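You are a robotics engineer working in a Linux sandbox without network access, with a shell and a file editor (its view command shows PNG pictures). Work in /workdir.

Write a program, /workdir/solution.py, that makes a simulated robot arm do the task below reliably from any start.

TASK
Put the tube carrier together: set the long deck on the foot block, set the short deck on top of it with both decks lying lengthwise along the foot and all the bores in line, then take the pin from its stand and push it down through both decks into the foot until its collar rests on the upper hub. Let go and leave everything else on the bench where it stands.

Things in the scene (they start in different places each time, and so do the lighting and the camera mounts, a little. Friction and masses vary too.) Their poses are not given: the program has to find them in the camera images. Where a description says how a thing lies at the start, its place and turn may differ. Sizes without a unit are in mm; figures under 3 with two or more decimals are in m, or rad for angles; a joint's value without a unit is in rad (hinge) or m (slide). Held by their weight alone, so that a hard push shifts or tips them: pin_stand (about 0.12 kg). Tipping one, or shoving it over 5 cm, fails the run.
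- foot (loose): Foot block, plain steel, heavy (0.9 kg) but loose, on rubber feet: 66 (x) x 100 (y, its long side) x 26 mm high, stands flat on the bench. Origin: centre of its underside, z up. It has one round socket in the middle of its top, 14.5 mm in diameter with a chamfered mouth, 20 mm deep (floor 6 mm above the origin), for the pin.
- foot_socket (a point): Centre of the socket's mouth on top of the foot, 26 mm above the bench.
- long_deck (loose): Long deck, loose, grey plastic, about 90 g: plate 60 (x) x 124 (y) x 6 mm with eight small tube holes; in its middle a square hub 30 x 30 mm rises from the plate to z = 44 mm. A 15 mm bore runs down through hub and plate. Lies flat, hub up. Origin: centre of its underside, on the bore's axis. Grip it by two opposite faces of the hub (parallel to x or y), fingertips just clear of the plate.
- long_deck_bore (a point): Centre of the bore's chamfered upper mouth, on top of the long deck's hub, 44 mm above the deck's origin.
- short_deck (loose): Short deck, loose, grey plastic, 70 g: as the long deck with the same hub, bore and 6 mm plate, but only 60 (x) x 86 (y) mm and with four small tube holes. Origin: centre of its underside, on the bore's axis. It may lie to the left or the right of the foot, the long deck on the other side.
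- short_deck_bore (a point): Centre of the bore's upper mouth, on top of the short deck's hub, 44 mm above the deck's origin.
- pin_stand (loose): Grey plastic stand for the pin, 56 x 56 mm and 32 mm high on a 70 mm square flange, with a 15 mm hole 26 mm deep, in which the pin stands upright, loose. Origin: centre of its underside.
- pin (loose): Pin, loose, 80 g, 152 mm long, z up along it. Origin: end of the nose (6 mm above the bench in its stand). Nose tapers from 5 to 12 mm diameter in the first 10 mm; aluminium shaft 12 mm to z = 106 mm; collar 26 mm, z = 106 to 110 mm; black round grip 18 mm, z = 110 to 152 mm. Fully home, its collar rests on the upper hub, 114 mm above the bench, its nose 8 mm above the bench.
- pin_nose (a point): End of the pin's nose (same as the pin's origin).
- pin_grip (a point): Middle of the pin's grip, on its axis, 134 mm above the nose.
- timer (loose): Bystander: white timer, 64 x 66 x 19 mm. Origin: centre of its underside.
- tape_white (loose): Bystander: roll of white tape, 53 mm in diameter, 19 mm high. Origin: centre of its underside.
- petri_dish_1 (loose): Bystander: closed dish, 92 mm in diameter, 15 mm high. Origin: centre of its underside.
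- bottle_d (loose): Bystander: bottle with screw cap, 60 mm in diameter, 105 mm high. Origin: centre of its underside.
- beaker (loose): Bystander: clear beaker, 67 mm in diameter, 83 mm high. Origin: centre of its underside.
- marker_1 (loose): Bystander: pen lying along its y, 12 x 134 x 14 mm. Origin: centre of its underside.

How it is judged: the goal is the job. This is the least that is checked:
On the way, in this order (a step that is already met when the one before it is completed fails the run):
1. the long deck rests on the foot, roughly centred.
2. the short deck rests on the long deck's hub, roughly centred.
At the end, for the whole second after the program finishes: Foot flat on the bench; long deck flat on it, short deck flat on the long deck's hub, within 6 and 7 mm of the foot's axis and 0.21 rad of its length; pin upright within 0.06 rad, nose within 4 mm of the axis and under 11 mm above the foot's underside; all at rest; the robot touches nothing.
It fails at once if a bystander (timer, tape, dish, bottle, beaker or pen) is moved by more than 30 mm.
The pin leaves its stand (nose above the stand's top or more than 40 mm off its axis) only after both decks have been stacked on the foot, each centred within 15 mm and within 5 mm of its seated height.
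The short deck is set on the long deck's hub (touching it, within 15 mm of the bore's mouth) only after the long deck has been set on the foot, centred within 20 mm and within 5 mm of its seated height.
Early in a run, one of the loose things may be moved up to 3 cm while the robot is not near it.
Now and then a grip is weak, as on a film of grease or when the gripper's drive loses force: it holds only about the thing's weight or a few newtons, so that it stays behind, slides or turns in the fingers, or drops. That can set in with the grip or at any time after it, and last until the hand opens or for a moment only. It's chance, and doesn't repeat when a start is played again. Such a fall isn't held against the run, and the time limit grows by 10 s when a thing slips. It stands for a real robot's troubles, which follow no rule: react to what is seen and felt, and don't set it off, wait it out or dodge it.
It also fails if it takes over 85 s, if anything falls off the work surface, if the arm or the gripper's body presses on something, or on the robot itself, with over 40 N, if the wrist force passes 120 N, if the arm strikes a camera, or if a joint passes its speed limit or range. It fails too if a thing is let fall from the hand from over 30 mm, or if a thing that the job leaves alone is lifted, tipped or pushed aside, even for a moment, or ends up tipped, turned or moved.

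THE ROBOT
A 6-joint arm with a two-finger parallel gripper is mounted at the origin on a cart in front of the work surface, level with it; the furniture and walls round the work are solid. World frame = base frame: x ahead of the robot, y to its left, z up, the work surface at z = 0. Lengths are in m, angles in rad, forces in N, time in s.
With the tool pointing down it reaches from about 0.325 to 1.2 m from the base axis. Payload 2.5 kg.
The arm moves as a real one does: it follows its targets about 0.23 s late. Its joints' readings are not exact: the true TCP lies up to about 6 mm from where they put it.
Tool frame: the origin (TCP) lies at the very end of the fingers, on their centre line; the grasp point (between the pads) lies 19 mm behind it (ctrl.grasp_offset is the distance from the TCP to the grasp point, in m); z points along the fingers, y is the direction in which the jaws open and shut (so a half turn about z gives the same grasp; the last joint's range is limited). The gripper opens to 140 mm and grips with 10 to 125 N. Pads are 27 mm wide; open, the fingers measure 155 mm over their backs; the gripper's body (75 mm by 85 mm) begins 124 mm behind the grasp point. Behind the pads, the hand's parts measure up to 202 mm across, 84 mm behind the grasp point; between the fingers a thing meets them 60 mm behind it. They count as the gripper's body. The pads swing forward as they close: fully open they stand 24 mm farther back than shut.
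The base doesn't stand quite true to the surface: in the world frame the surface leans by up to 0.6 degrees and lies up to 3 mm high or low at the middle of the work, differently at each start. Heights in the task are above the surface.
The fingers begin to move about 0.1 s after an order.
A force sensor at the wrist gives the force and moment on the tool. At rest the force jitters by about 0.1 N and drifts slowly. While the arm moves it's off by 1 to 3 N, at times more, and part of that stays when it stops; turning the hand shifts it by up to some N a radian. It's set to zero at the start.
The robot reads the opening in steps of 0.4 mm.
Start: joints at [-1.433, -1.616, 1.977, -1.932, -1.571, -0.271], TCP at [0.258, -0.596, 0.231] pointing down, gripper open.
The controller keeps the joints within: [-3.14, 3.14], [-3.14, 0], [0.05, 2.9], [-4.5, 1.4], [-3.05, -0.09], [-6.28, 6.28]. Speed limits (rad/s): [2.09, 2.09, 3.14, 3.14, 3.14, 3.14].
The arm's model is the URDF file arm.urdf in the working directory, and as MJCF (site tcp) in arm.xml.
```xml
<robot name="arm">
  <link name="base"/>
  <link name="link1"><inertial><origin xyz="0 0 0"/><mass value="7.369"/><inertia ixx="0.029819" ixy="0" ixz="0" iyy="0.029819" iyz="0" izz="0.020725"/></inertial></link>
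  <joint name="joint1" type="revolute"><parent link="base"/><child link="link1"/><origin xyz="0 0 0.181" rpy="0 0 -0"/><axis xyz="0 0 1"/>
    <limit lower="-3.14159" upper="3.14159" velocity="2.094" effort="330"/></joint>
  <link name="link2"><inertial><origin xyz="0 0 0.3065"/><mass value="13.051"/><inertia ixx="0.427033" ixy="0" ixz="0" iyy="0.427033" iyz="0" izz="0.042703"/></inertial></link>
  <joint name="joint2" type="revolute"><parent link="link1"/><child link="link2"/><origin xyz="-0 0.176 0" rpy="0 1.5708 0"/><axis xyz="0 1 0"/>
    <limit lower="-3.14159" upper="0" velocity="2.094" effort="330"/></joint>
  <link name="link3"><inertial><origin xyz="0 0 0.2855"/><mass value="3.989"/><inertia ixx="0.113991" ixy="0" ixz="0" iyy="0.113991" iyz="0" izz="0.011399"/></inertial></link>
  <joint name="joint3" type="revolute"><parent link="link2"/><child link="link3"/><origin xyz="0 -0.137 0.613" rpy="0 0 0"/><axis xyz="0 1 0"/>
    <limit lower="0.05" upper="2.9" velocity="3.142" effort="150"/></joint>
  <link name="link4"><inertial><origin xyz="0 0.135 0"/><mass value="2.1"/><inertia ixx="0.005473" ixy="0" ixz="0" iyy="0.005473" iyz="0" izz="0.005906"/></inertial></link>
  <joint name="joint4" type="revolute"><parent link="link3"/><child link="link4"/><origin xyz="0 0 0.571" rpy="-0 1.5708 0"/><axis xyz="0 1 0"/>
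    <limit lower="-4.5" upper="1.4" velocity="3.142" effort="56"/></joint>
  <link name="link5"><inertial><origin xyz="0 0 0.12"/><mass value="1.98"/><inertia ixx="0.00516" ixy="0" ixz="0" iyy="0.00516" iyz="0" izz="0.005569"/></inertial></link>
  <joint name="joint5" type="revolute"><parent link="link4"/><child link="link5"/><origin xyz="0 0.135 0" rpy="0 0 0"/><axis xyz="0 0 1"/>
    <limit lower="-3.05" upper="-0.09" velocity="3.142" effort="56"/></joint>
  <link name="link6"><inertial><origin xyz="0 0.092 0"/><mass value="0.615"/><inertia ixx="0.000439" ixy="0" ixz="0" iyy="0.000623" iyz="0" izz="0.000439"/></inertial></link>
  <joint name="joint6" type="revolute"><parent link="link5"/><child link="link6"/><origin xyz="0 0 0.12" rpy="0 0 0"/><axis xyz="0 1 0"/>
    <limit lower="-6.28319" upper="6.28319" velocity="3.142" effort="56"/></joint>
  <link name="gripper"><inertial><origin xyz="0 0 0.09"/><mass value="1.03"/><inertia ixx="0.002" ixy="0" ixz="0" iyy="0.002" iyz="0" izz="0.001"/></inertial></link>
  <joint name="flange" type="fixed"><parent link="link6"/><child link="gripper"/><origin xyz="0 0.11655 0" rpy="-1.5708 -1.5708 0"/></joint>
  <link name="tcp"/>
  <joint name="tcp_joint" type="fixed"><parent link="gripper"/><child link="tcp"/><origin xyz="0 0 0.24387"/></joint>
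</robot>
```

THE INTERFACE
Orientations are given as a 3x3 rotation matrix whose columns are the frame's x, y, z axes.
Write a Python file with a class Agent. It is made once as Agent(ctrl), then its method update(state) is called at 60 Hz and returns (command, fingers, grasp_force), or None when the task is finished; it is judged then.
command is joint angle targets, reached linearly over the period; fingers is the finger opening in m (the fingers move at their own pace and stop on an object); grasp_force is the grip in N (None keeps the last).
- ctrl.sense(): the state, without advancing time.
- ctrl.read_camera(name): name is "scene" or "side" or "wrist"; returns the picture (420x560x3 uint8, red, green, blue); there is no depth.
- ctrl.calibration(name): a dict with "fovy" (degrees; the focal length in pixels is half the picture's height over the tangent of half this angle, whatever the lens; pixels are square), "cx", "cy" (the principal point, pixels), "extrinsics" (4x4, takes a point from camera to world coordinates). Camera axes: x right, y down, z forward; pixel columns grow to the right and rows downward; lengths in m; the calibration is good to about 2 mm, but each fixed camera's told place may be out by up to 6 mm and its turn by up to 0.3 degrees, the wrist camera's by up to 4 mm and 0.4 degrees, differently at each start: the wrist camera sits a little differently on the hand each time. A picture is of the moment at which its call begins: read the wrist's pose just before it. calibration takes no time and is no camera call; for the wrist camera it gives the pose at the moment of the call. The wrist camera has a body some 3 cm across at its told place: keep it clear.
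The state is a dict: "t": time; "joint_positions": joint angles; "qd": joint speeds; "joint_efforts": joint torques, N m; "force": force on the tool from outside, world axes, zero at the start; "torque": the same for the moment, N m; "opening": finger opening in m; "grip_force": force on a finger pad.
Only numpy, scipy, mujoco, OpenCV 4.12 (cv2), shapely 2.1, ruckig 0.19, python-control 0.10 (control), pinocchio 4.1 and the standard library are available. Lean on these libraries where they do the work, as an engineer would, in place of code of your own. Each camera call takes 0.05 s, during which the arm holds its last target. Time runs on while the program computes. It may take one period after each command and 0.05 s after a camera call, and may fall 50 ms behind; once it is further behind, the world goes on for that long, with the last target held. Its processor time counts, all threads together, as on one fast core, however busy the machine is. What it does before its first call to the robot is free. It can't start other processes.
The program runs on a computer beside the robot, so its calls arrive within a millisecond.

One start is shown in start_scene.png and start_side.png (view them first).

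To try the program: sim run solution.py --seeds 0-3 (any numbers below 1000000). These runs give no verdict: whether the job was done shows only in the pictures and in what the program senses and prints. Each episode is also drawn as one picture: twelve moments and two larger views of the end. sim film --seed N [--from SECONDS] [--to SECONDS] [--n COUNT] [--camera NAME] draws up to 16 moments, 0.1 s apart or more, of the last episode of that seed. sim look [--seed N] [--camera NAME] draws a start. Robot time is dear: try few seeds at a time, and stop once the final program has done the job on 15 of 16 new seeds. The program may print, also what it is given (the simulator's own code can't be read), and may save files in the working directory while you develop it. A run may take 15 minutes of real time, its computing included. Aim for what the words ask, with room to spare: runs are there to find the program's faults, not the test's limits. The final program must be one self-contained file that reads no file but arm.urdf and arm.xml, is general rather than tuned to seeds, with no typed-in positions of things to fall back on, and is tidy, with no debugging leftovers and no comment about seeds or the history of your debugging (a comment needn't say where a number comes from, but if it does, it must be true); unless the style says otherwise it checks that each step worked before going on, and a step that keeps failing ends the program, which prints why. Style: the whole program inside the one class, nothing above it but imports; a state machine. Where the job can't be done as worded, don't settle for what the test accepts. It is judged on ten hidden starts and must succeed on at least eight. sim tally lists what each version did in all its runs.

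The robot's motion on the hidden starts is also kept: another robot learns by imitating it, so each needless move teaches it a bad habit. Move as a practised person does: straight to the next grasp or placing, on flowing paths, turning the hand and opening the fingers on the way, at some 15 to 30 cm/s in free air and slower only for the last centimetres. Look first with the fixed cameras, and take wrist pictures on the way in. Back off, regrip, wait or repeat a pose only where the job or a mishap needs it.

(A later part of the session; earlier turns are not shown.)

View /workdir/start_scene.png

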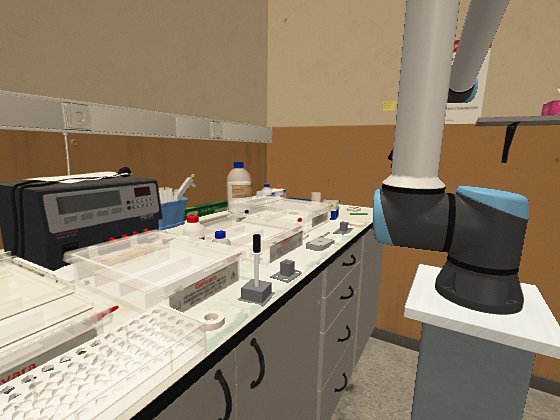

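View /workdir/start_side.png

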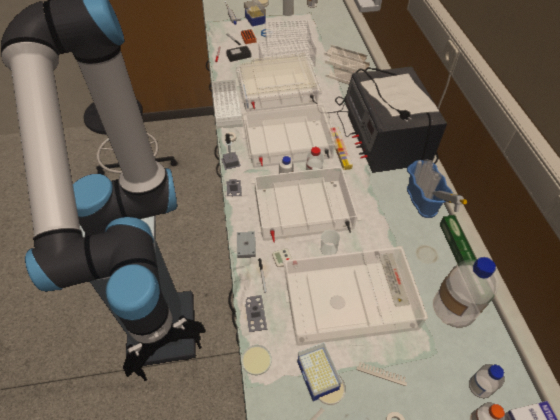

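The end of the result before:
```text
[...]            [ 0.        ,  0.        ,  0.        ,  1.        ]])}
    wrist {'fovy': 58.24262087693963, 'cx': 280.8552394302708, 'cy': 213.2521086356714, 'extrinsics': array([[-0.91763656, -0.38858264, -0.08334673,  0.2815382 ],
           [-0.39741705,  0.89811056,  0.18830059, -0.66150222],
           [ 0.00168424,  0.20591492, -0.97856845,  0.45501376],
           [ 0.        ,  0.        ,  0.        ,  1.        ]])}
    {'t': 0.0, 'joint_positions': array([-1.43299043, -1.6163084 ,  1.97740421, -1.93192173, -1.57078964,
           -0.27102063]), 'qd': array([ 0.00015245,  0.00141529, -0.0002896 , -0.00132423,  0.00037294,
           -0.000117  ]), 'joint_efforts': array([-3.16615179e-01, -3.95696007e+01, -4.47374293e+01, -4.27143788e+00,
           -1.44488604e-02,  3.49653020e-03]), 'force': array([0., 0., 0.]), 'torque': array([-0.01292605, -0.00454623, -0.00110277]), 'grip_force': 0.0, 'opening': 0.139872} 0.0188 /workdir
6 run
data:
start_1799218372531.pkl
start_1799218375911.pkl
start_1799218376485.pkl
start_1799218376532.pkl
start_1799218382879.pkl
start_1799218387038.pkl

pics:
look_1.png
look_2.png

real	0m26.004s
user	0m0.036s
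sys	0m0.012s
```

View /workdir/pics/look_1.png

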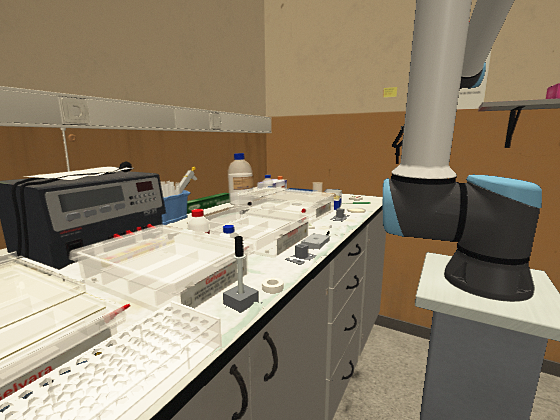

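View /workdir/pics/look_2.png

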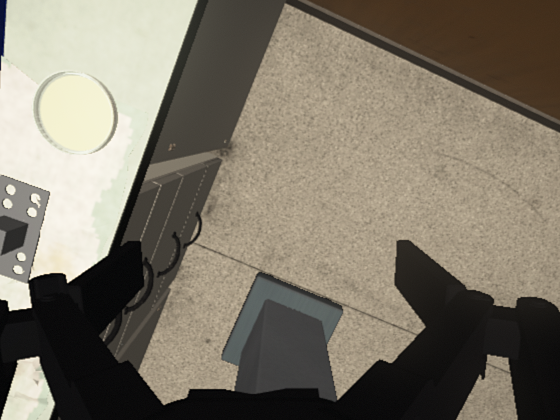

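```bash
cd /workdir; cat > dev/u.py <<'E'
import numpy as np, pickle, glob, cv2
def K(c):
    f=210/np.tan(np.radians(c['fovy'])/2); return f,c['cx'],c['cy']
def proj(c,P):
    T=c['extrinsics']; f,cx,cy=K(c); p=(P-T[:3,3])@T[:3,:3]
    return np.stack([f*p[...,0]/p[...,2]+cx,f*p[...,1]/p[...,2]+cy],-1)
def rect(c,im,x0,x1,y0,y1,z=0,r=0.001):
    X,Y=np.meshgrid(np.arange(x0,x1,r),np.arange(y1,y0,-r))
    uv=proj(c,np.stack([X,Y,0*X+z],-1)).astype('f4')
    return cv2.remap(im,uv[...,0],uv[...,1],cv2.INTER_CUBIC)
def save(n,im): cv2.imwrite(n,im[...,::-1])
E
cat > dev/v1.py <<'E'
from u import *
o=[]
for f in sorted(glob.glob('/workdir/data/start_*.pkl')):
    d=pickle.load(open(f,'rb')); c,im=d['side']
    o.append(rect(c,im,0.38,0.68,-0.65,0.6))
save('/tmp/a.png',np.hstack(o))
o=[]
for f in sorted(glob.glob('/workdir/data/start_*.pkl')):
    d=pickle.load(open(f,'rb')); c,im=d['scene']
    o.append(cv2.resize(im[190:340,190:390],None,fx=3,fy=3,interpolation=cv2.INTER_CUBIC))
save('/tmp/b.png',np.vstack([np.hstack(o[:3]),np.hstack(o[3:])]))
E
python dev/v1.py
```

View /tmp/a.png

View /tmp/b.png

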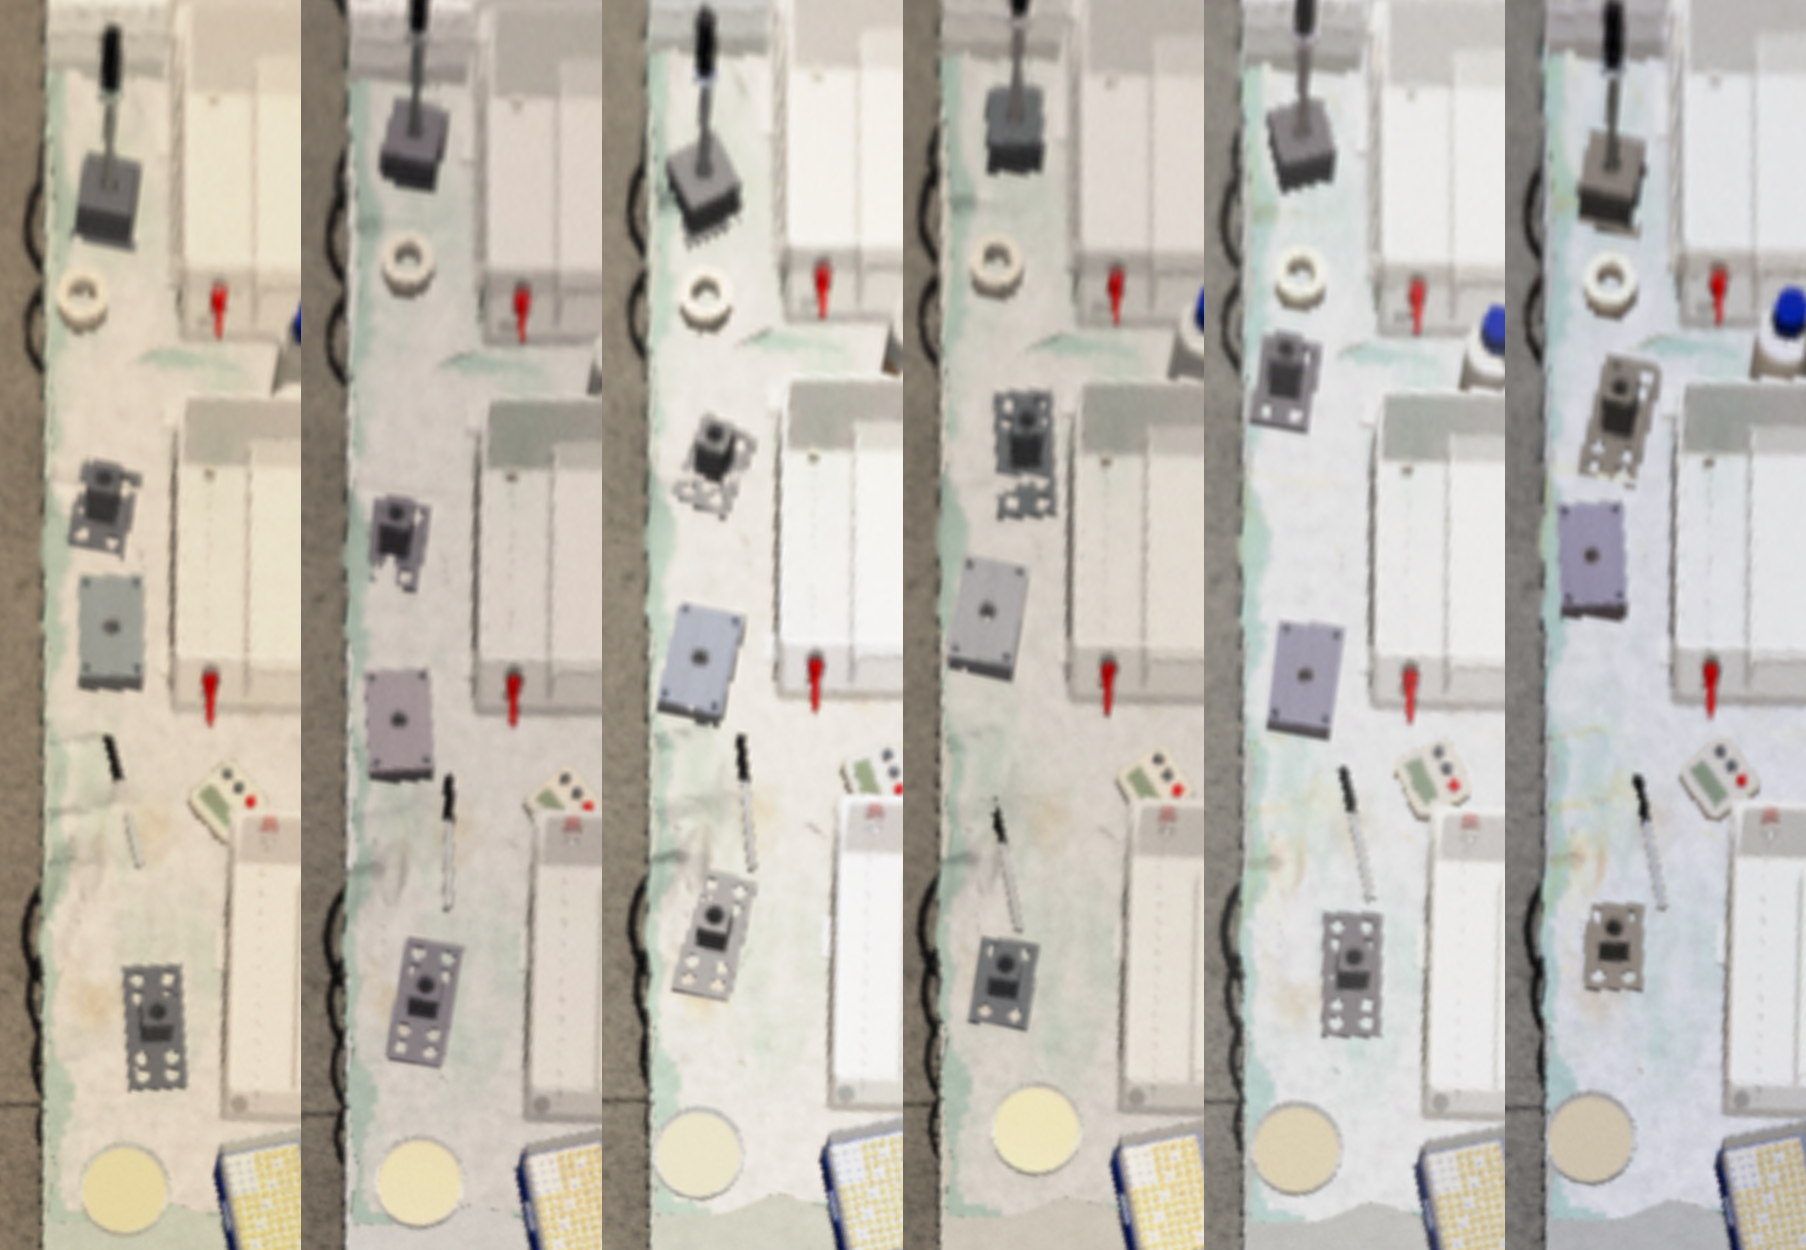

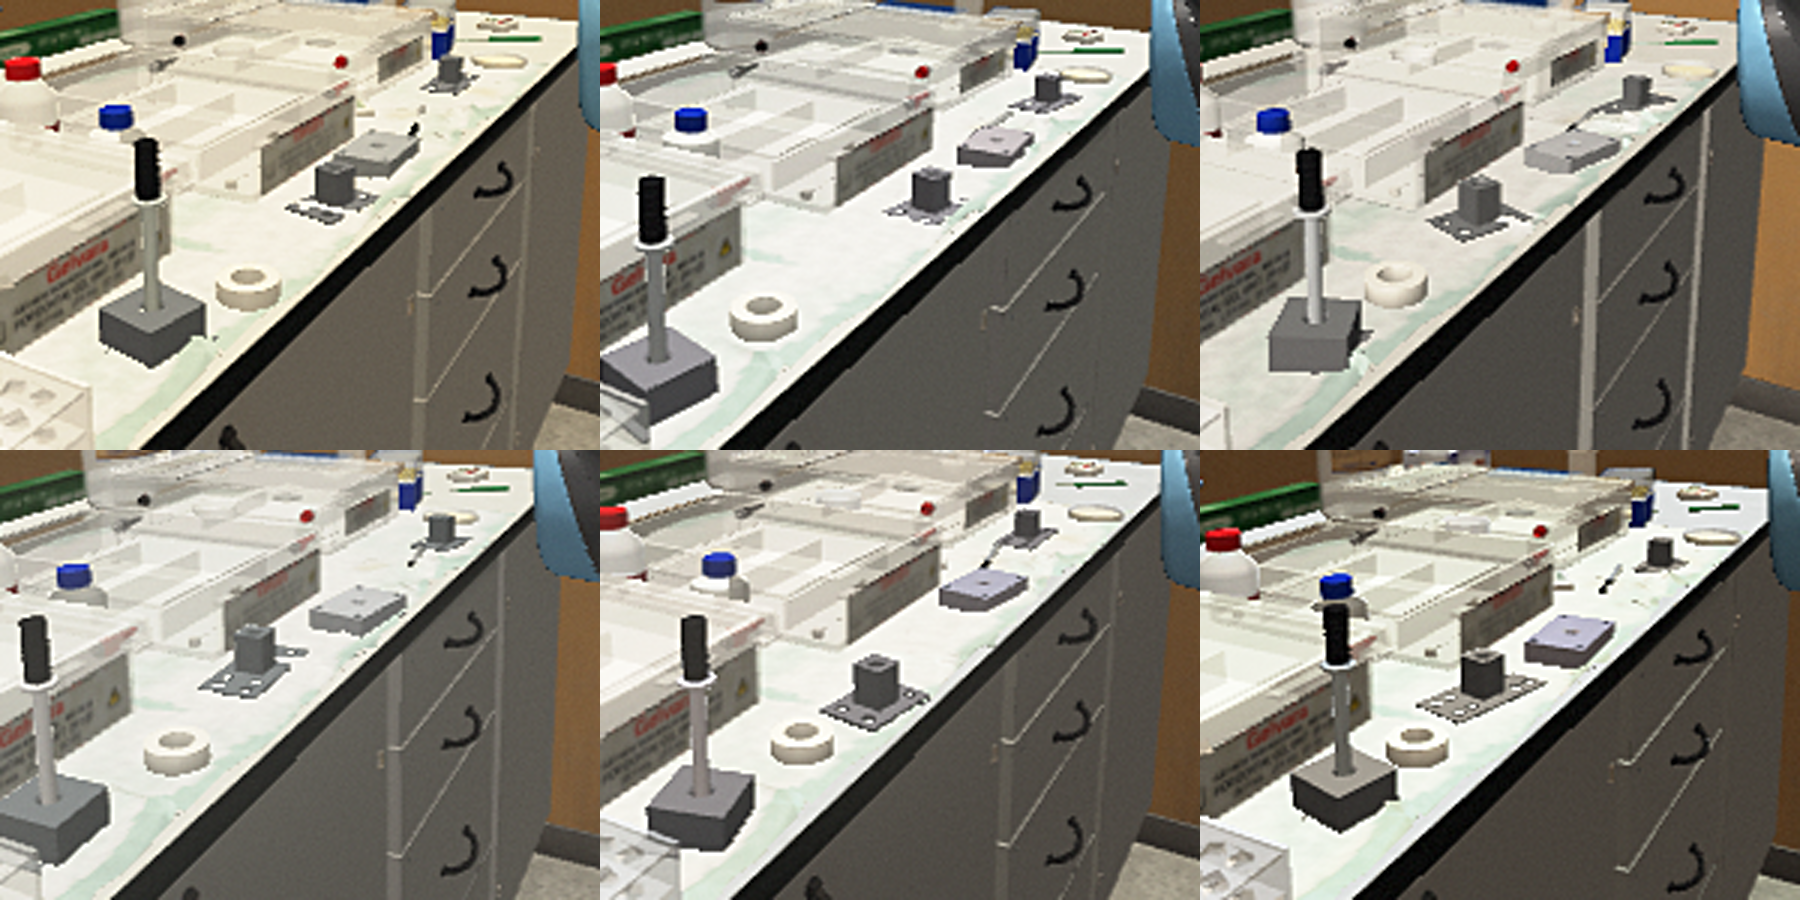

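```bash
cd /workdir; cat > dev/fly.py <<'E'
import numpy as np, pickle, time, mujoco
from scipy.spatial.transform import Rotation as Ro
from ruckig import Ruckig, InputParameter, OutputParameter, Result
class Agent:
    def __init__(s, ctrl):
        s.c=ctrl; s.m=mujoco.MjModel.from_xml_path('arm.xml'); s.d=mujoco.MjData(s.m)
        s.g=s.run(); s.log=[]; s.pics=[]; s.op=0.14
    def fk(s,q):
        s.d.qpos[:]=q; mujoco.mj_kinematics(s.m,s.d); mujoco.mj_comPos(s.m,s.d)
        return s.d.site_xpos[0].copy(), s.d.site_xmat[0].reshape(3,3).copy()
    def ik(s,v):
        R=Ro.from_euler('z',v[3]).as_matrix()@np.diag([1,-1,-1.]); J=np.zeros((6,6))
        for _ in range(3):
            p,r=s.fk(s.q); mujoco.mj_jacSite(s.m,s.d,J[:3],J[3:],0)
            s.q=s.q+np.linalg.solve(J,np.r_[v[:3]-p,Ro.from_matrix(R@r.T).as_rotvec()])
    def pic(s,n='wrist'):
        st=s.c.sense(); c=s.c.calibration(n); s.pics.append((n,st,c,s.c.read_camera(n)))
    def go(s,v,vm=0.25,every=0):
        o=Ruckig(4,1/60); i=InputParameter(4); out=OutputParameter(4)
        i.current_position=list(s.v); i.target_position=list(v); i.max_velocity=[vm]*3+[1.2]; i.max_acceleration=[.8]*3+[4]; i.max_jerk=[6]*3+[30]
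        k=0
        while True:
            r=o.update(i,out); out.pass_to_input(i); s.v=np.array(out.new_position); s.ik(s.v); k+=1
            if every and k%every==0: s.pic()
            yield
            if r!=Result.Working: break
    def wait(s,n):
        for _ in range(n): yield
    def run(s):
        s.q=s.st['joint_positions'].copy(); p,R=s.fk(s.q); print(p,R); s.v=np.r_[p,np.arctan2(R[1,0],R[0,0])]
        c=s.c.calibration('wrist')['extrinsics']; print('cam in tool',R.T@(c[:3,3]-p),R.T@c[:3,:3])
        y=0 if abs(s.v[3]+1.2)<.5 else (np.pi if s.v[3]>0 else -np.pi)
        s.pic('side'); s.pic('scene'); s.pic(); s.op=0.06
        yield from s.go([.5,-.42,.12,y],every=30); yield from s.wait(40); s.pic()
        for v in ([.5,-.42,.07],[.5,-.05,.10],[.5,.13,.09],[.49,.2,.21],[.49,.43,.21]):
            yield from s.go(v+[y],every=30); yield from s.wait(40); s.pic()
        s.op=0.0; yield from s.wait(60); s.pic()
        s.op=0.06; yield from s.wait(60)
    def update(s, st):
        s.st=st
        try: next(s.g)
        except StopIteration:
            pickle.dump((s.log,s.pics),open('/workdir/data/fly_%d.pkl'%(time.time()*1000),'wb')); return None
        s.log.append((st,s.q.copy(),s.v.copy(),s.fk(st['joint_positions'])[0],s.op))
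        return s.q,s.op,40
E
time sim run dev/fly.py --seeds 0-1; ls data pics
```

```text
seed 0: ran (15.9 s, 0.07 s of it while the program computed)
  peaks (forces smoothed over 0.04 s; joint_speed as a share of its limit): {'wrist_N': 1.35, 'joint_speed': 0.23}
  printed:
    [ 0.25836665 -0.59644269  0.23119488] [[ 3.97527366e-01 -9.17590319e-01 -1.06829981e-05]
     [-9.17590319e-01 -3.97527366e-01  2.32658149e-05]
     [-2.55952706e-05  5.53817578e-07 -1.00000000e+00]]
    cam in tool [ 0.06890109  0.00460526 -0.22382475] [[-1.19419489e-04 -9.78575086e-01 -2.05890230e-01]
     [ 9.99998575e-01 -4.63544315e-04  1.62316396e-03]
     [-1.68382705e-03 -2.05889742e-01  9.78573747e-01]]
seed 1: ran (15.83 s)
  peaks (forces smoothed over 0.04 s; joint_speed as a share of its limit): {'wrist_N': 1.34, 'joint_speed': 0.23}
  printed:
    [ 0.25837981 -0.59645642  0.23120184] [[ 3.97503885e-01 -9.17600491e-01 -3.33412586e-06]
     [-9.17600491e-01 -3.97503885e-01  1.78203297e-06]
     [-2.96052231e-06  2.35103049e-06 -1.00000000e+00]]
    cam in tool [ 0.06888847  0.00461015 -0.22381444] [[-9.41581841e-05 -9.78570377e-01 -2.05912625e-01]
     [ 9.99998581e-01 -4.38475863e-04  1.62652213e-03]
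     [-1.68195409e-03 -2.05912179e-01  9.78569029e-01]]
seed 0 drawn, picture: /workdir/pics/film_8_0.png
seed 1 drawn, picture: /workdir/pics/film_8_1.png
2 run
data:
fly_1799218563816.pkl
fly_1799218565113.pkl
start_1799218372531.pkl
start_1799218375911.pkl
start_1799218376485.pkl
start_1799218376532.pkl
start_1799218382879.pkl
start_1799218387038.pkl

pics:
film_8_0.png
film_8_1.png
look_1.png
look_2.png

real	0m59.909s
user	0m0.042s
sys	0m0.016s
```

```bash
cd /workdir; cat > dev/v2.py <<'E'
from u import *
import matplotlib; matplotlib.use('Agg'); import matplotlib.pyplot as plt
fs=sorted(glob.glob('/workdir/data/fly_*.pkl'))
log,pics=pickle.load(open(fs[0],'rb'))
ims=[p[3] for p in pics[2:]]; print(len(ims))
ims=ims[2:22]
while len(ims)%4: ims.append(ims[0]*0)
save('/tmp/a.png',np.vstack([np.hstack(ims[i:i+4]) for i in range(0,len(ims),4)]))
t=np.array([l[0]['t'] for l in log]); v=np.array([l[2] for l in log]); p=np.array([l[3] for l in log]); F=np.array([l[0]['force'] for l in log])
f,a=plt.subplots(5,1,figsize=(16,14))
a[0].plot(t,v[:,2],'.-',t,p[:,2],'.-'); a[1].plot(t[1:],np.diff(v[:,1])/np.diff(t),'.-',t[1:],np.diff(p[:,1])/np.diff(t),'.-');a[2].plot(t,F)
a[3].plot(t,[l[4] for l in log],t,[l[0]['opening'] for l in log]); a[4].plot(t,[l[0]['grip_force'] for l in log])
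plt.tight_layout();plt.savefig('/tmp/b.png')
# fit lag
from scipy.optimize import least_squares
from scipy.signal import lfilter
tt=np.arange(t[0],t[-1],0.001)
# command timeline
tc=np.c_[t,t+1/60].ravel(); 
q=np.array([l[0]['joint_positions'] for l in log]); qc=np.array([l[1] for l in log])
tn=np.r_[t[1:],t[-1]+1/60]
T=np.c_[tn-1/60+1e-5,tn].ravel(); Y=np.c_[np.r_[v[0,1],v[:-1,1]],v[:,1]].ravel()
u=np.interp(tt,T,Y)
def sim(x):
    y=np.interp(tt-x[0],tt,u)-u[0]
    for tau in x[1:]:
        a=np.exp(-.001/tau); y=lfilter([1-a],[1,-a],y)
    return np.interp(t,tt,y+u[0])-p[:,1]
r=least_squares(sim,[.1,.08,.04],bounds=(1e-4,1)); print(r.x,np.abs(r.fun).max(), (p-v[:,:3])[-1])
E
python dev/v2.py
```

View /tmp/a.png

View /tmp/b.png

```text
19
[0.05276749 0.1071823  0.06249979] 0.000923663018973897 [1.16961402e-05 3.49799637e-07 1.53806408e-05]
```

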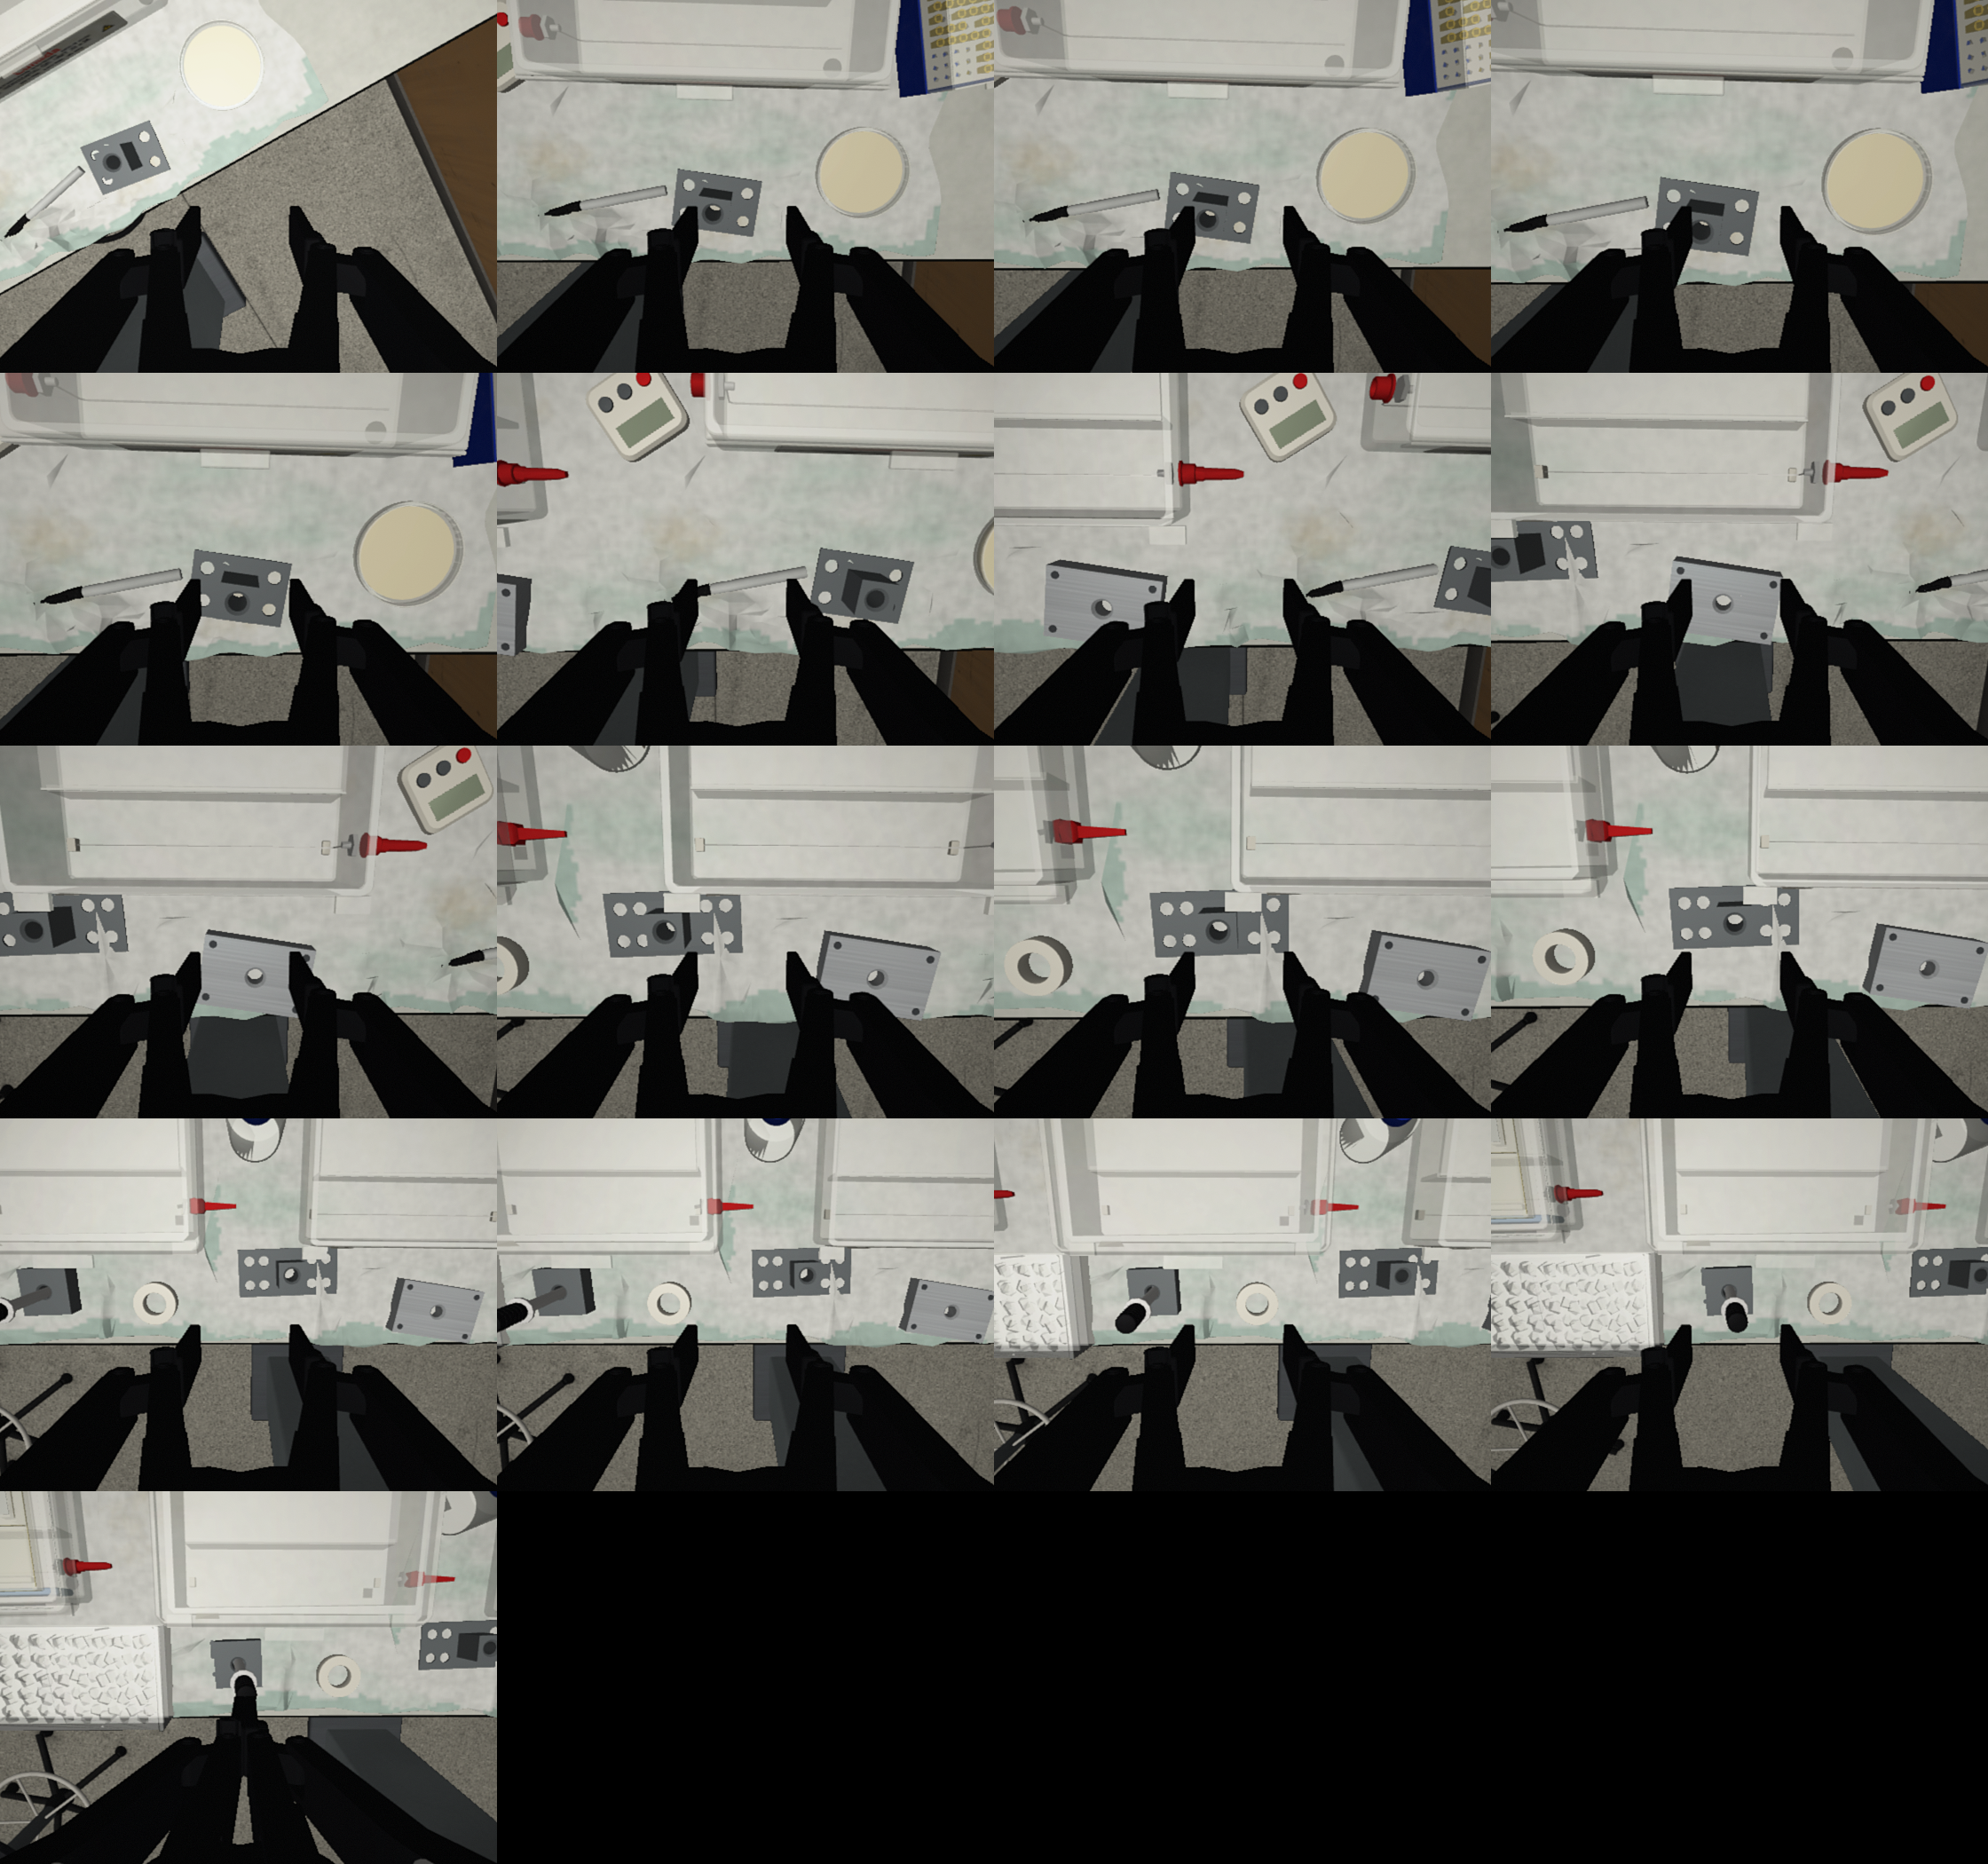

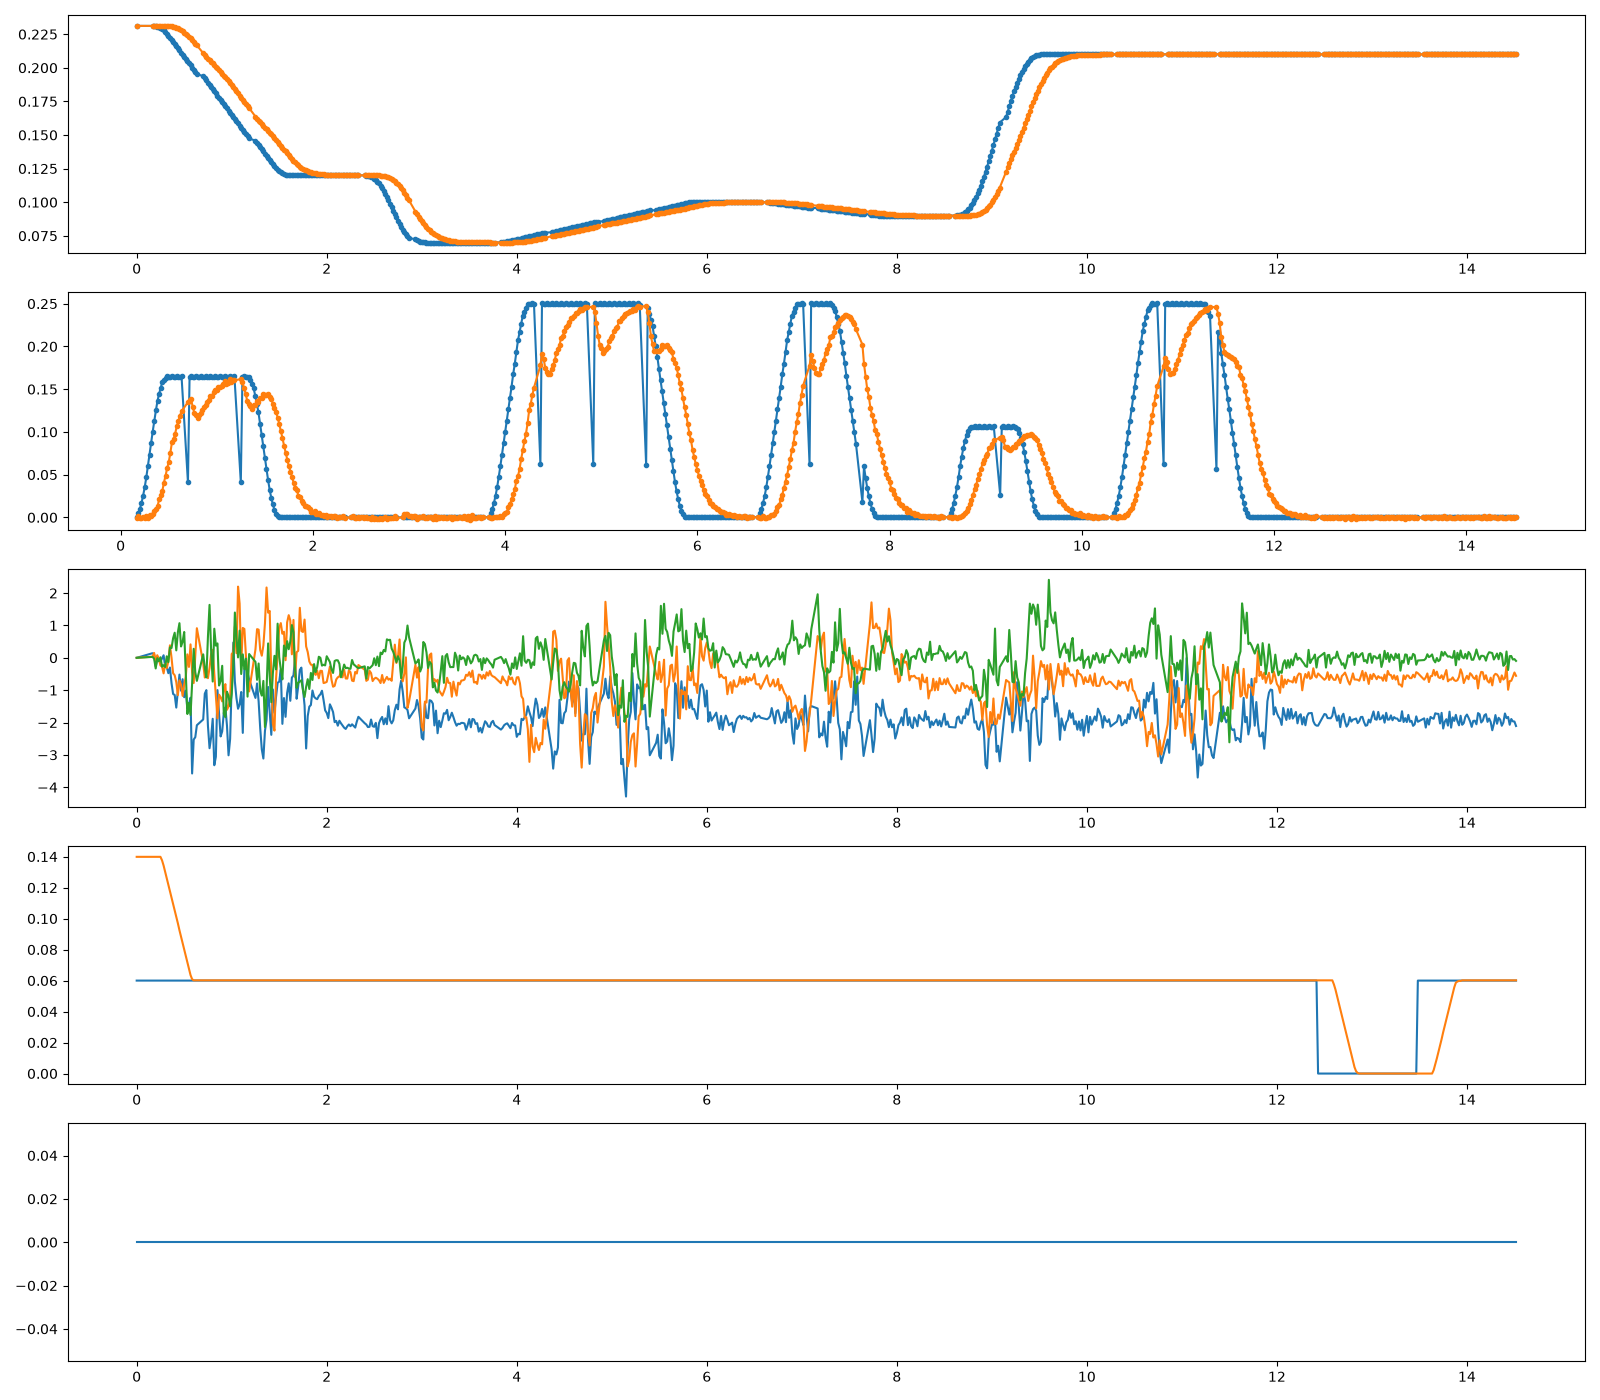

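```bash
cd /workdir; cat > dev/v3.py <<'E'
from u import *
fs=sorted(glob.glob('/workdir/data/fly_*.pkl'))
o=[]
for f in fs:
  log,pics=pickle.load(open(f,'rb'))
  r=[]
  for i in (8,11,15,19):
    im=pics[i][3]; print(pics[i][2]['extrinsics'][:3,3])
    r.append(cv2.resize(im[140:320,190:370],None,fx=3,fy=3,interpolation=cv2.INTER_CUBIC))
  o.append(np.hstack(r))
save('/tmp/a.png',np.vstack(o))
E
python dev/v3.py
```

View /tmp/a.png

View /workdir/pics/film_8_1.png

```text
[ 0.56903419 -0.40342542  0.29744488]
[ 0.5688926  -0.05464431  0.32380368]
[0.56640652 0.14090185 0.33462004]
[0.55889168 0.42535288 0.43380981]
[ 0.5690343  -0.40342499  0.29744312]
[ 0.56889273 -0.05464407  0.32380205]
[0.56640668 0.14090227 0.33461844]
[0.55889172 0.42535328 0.43380822]
```

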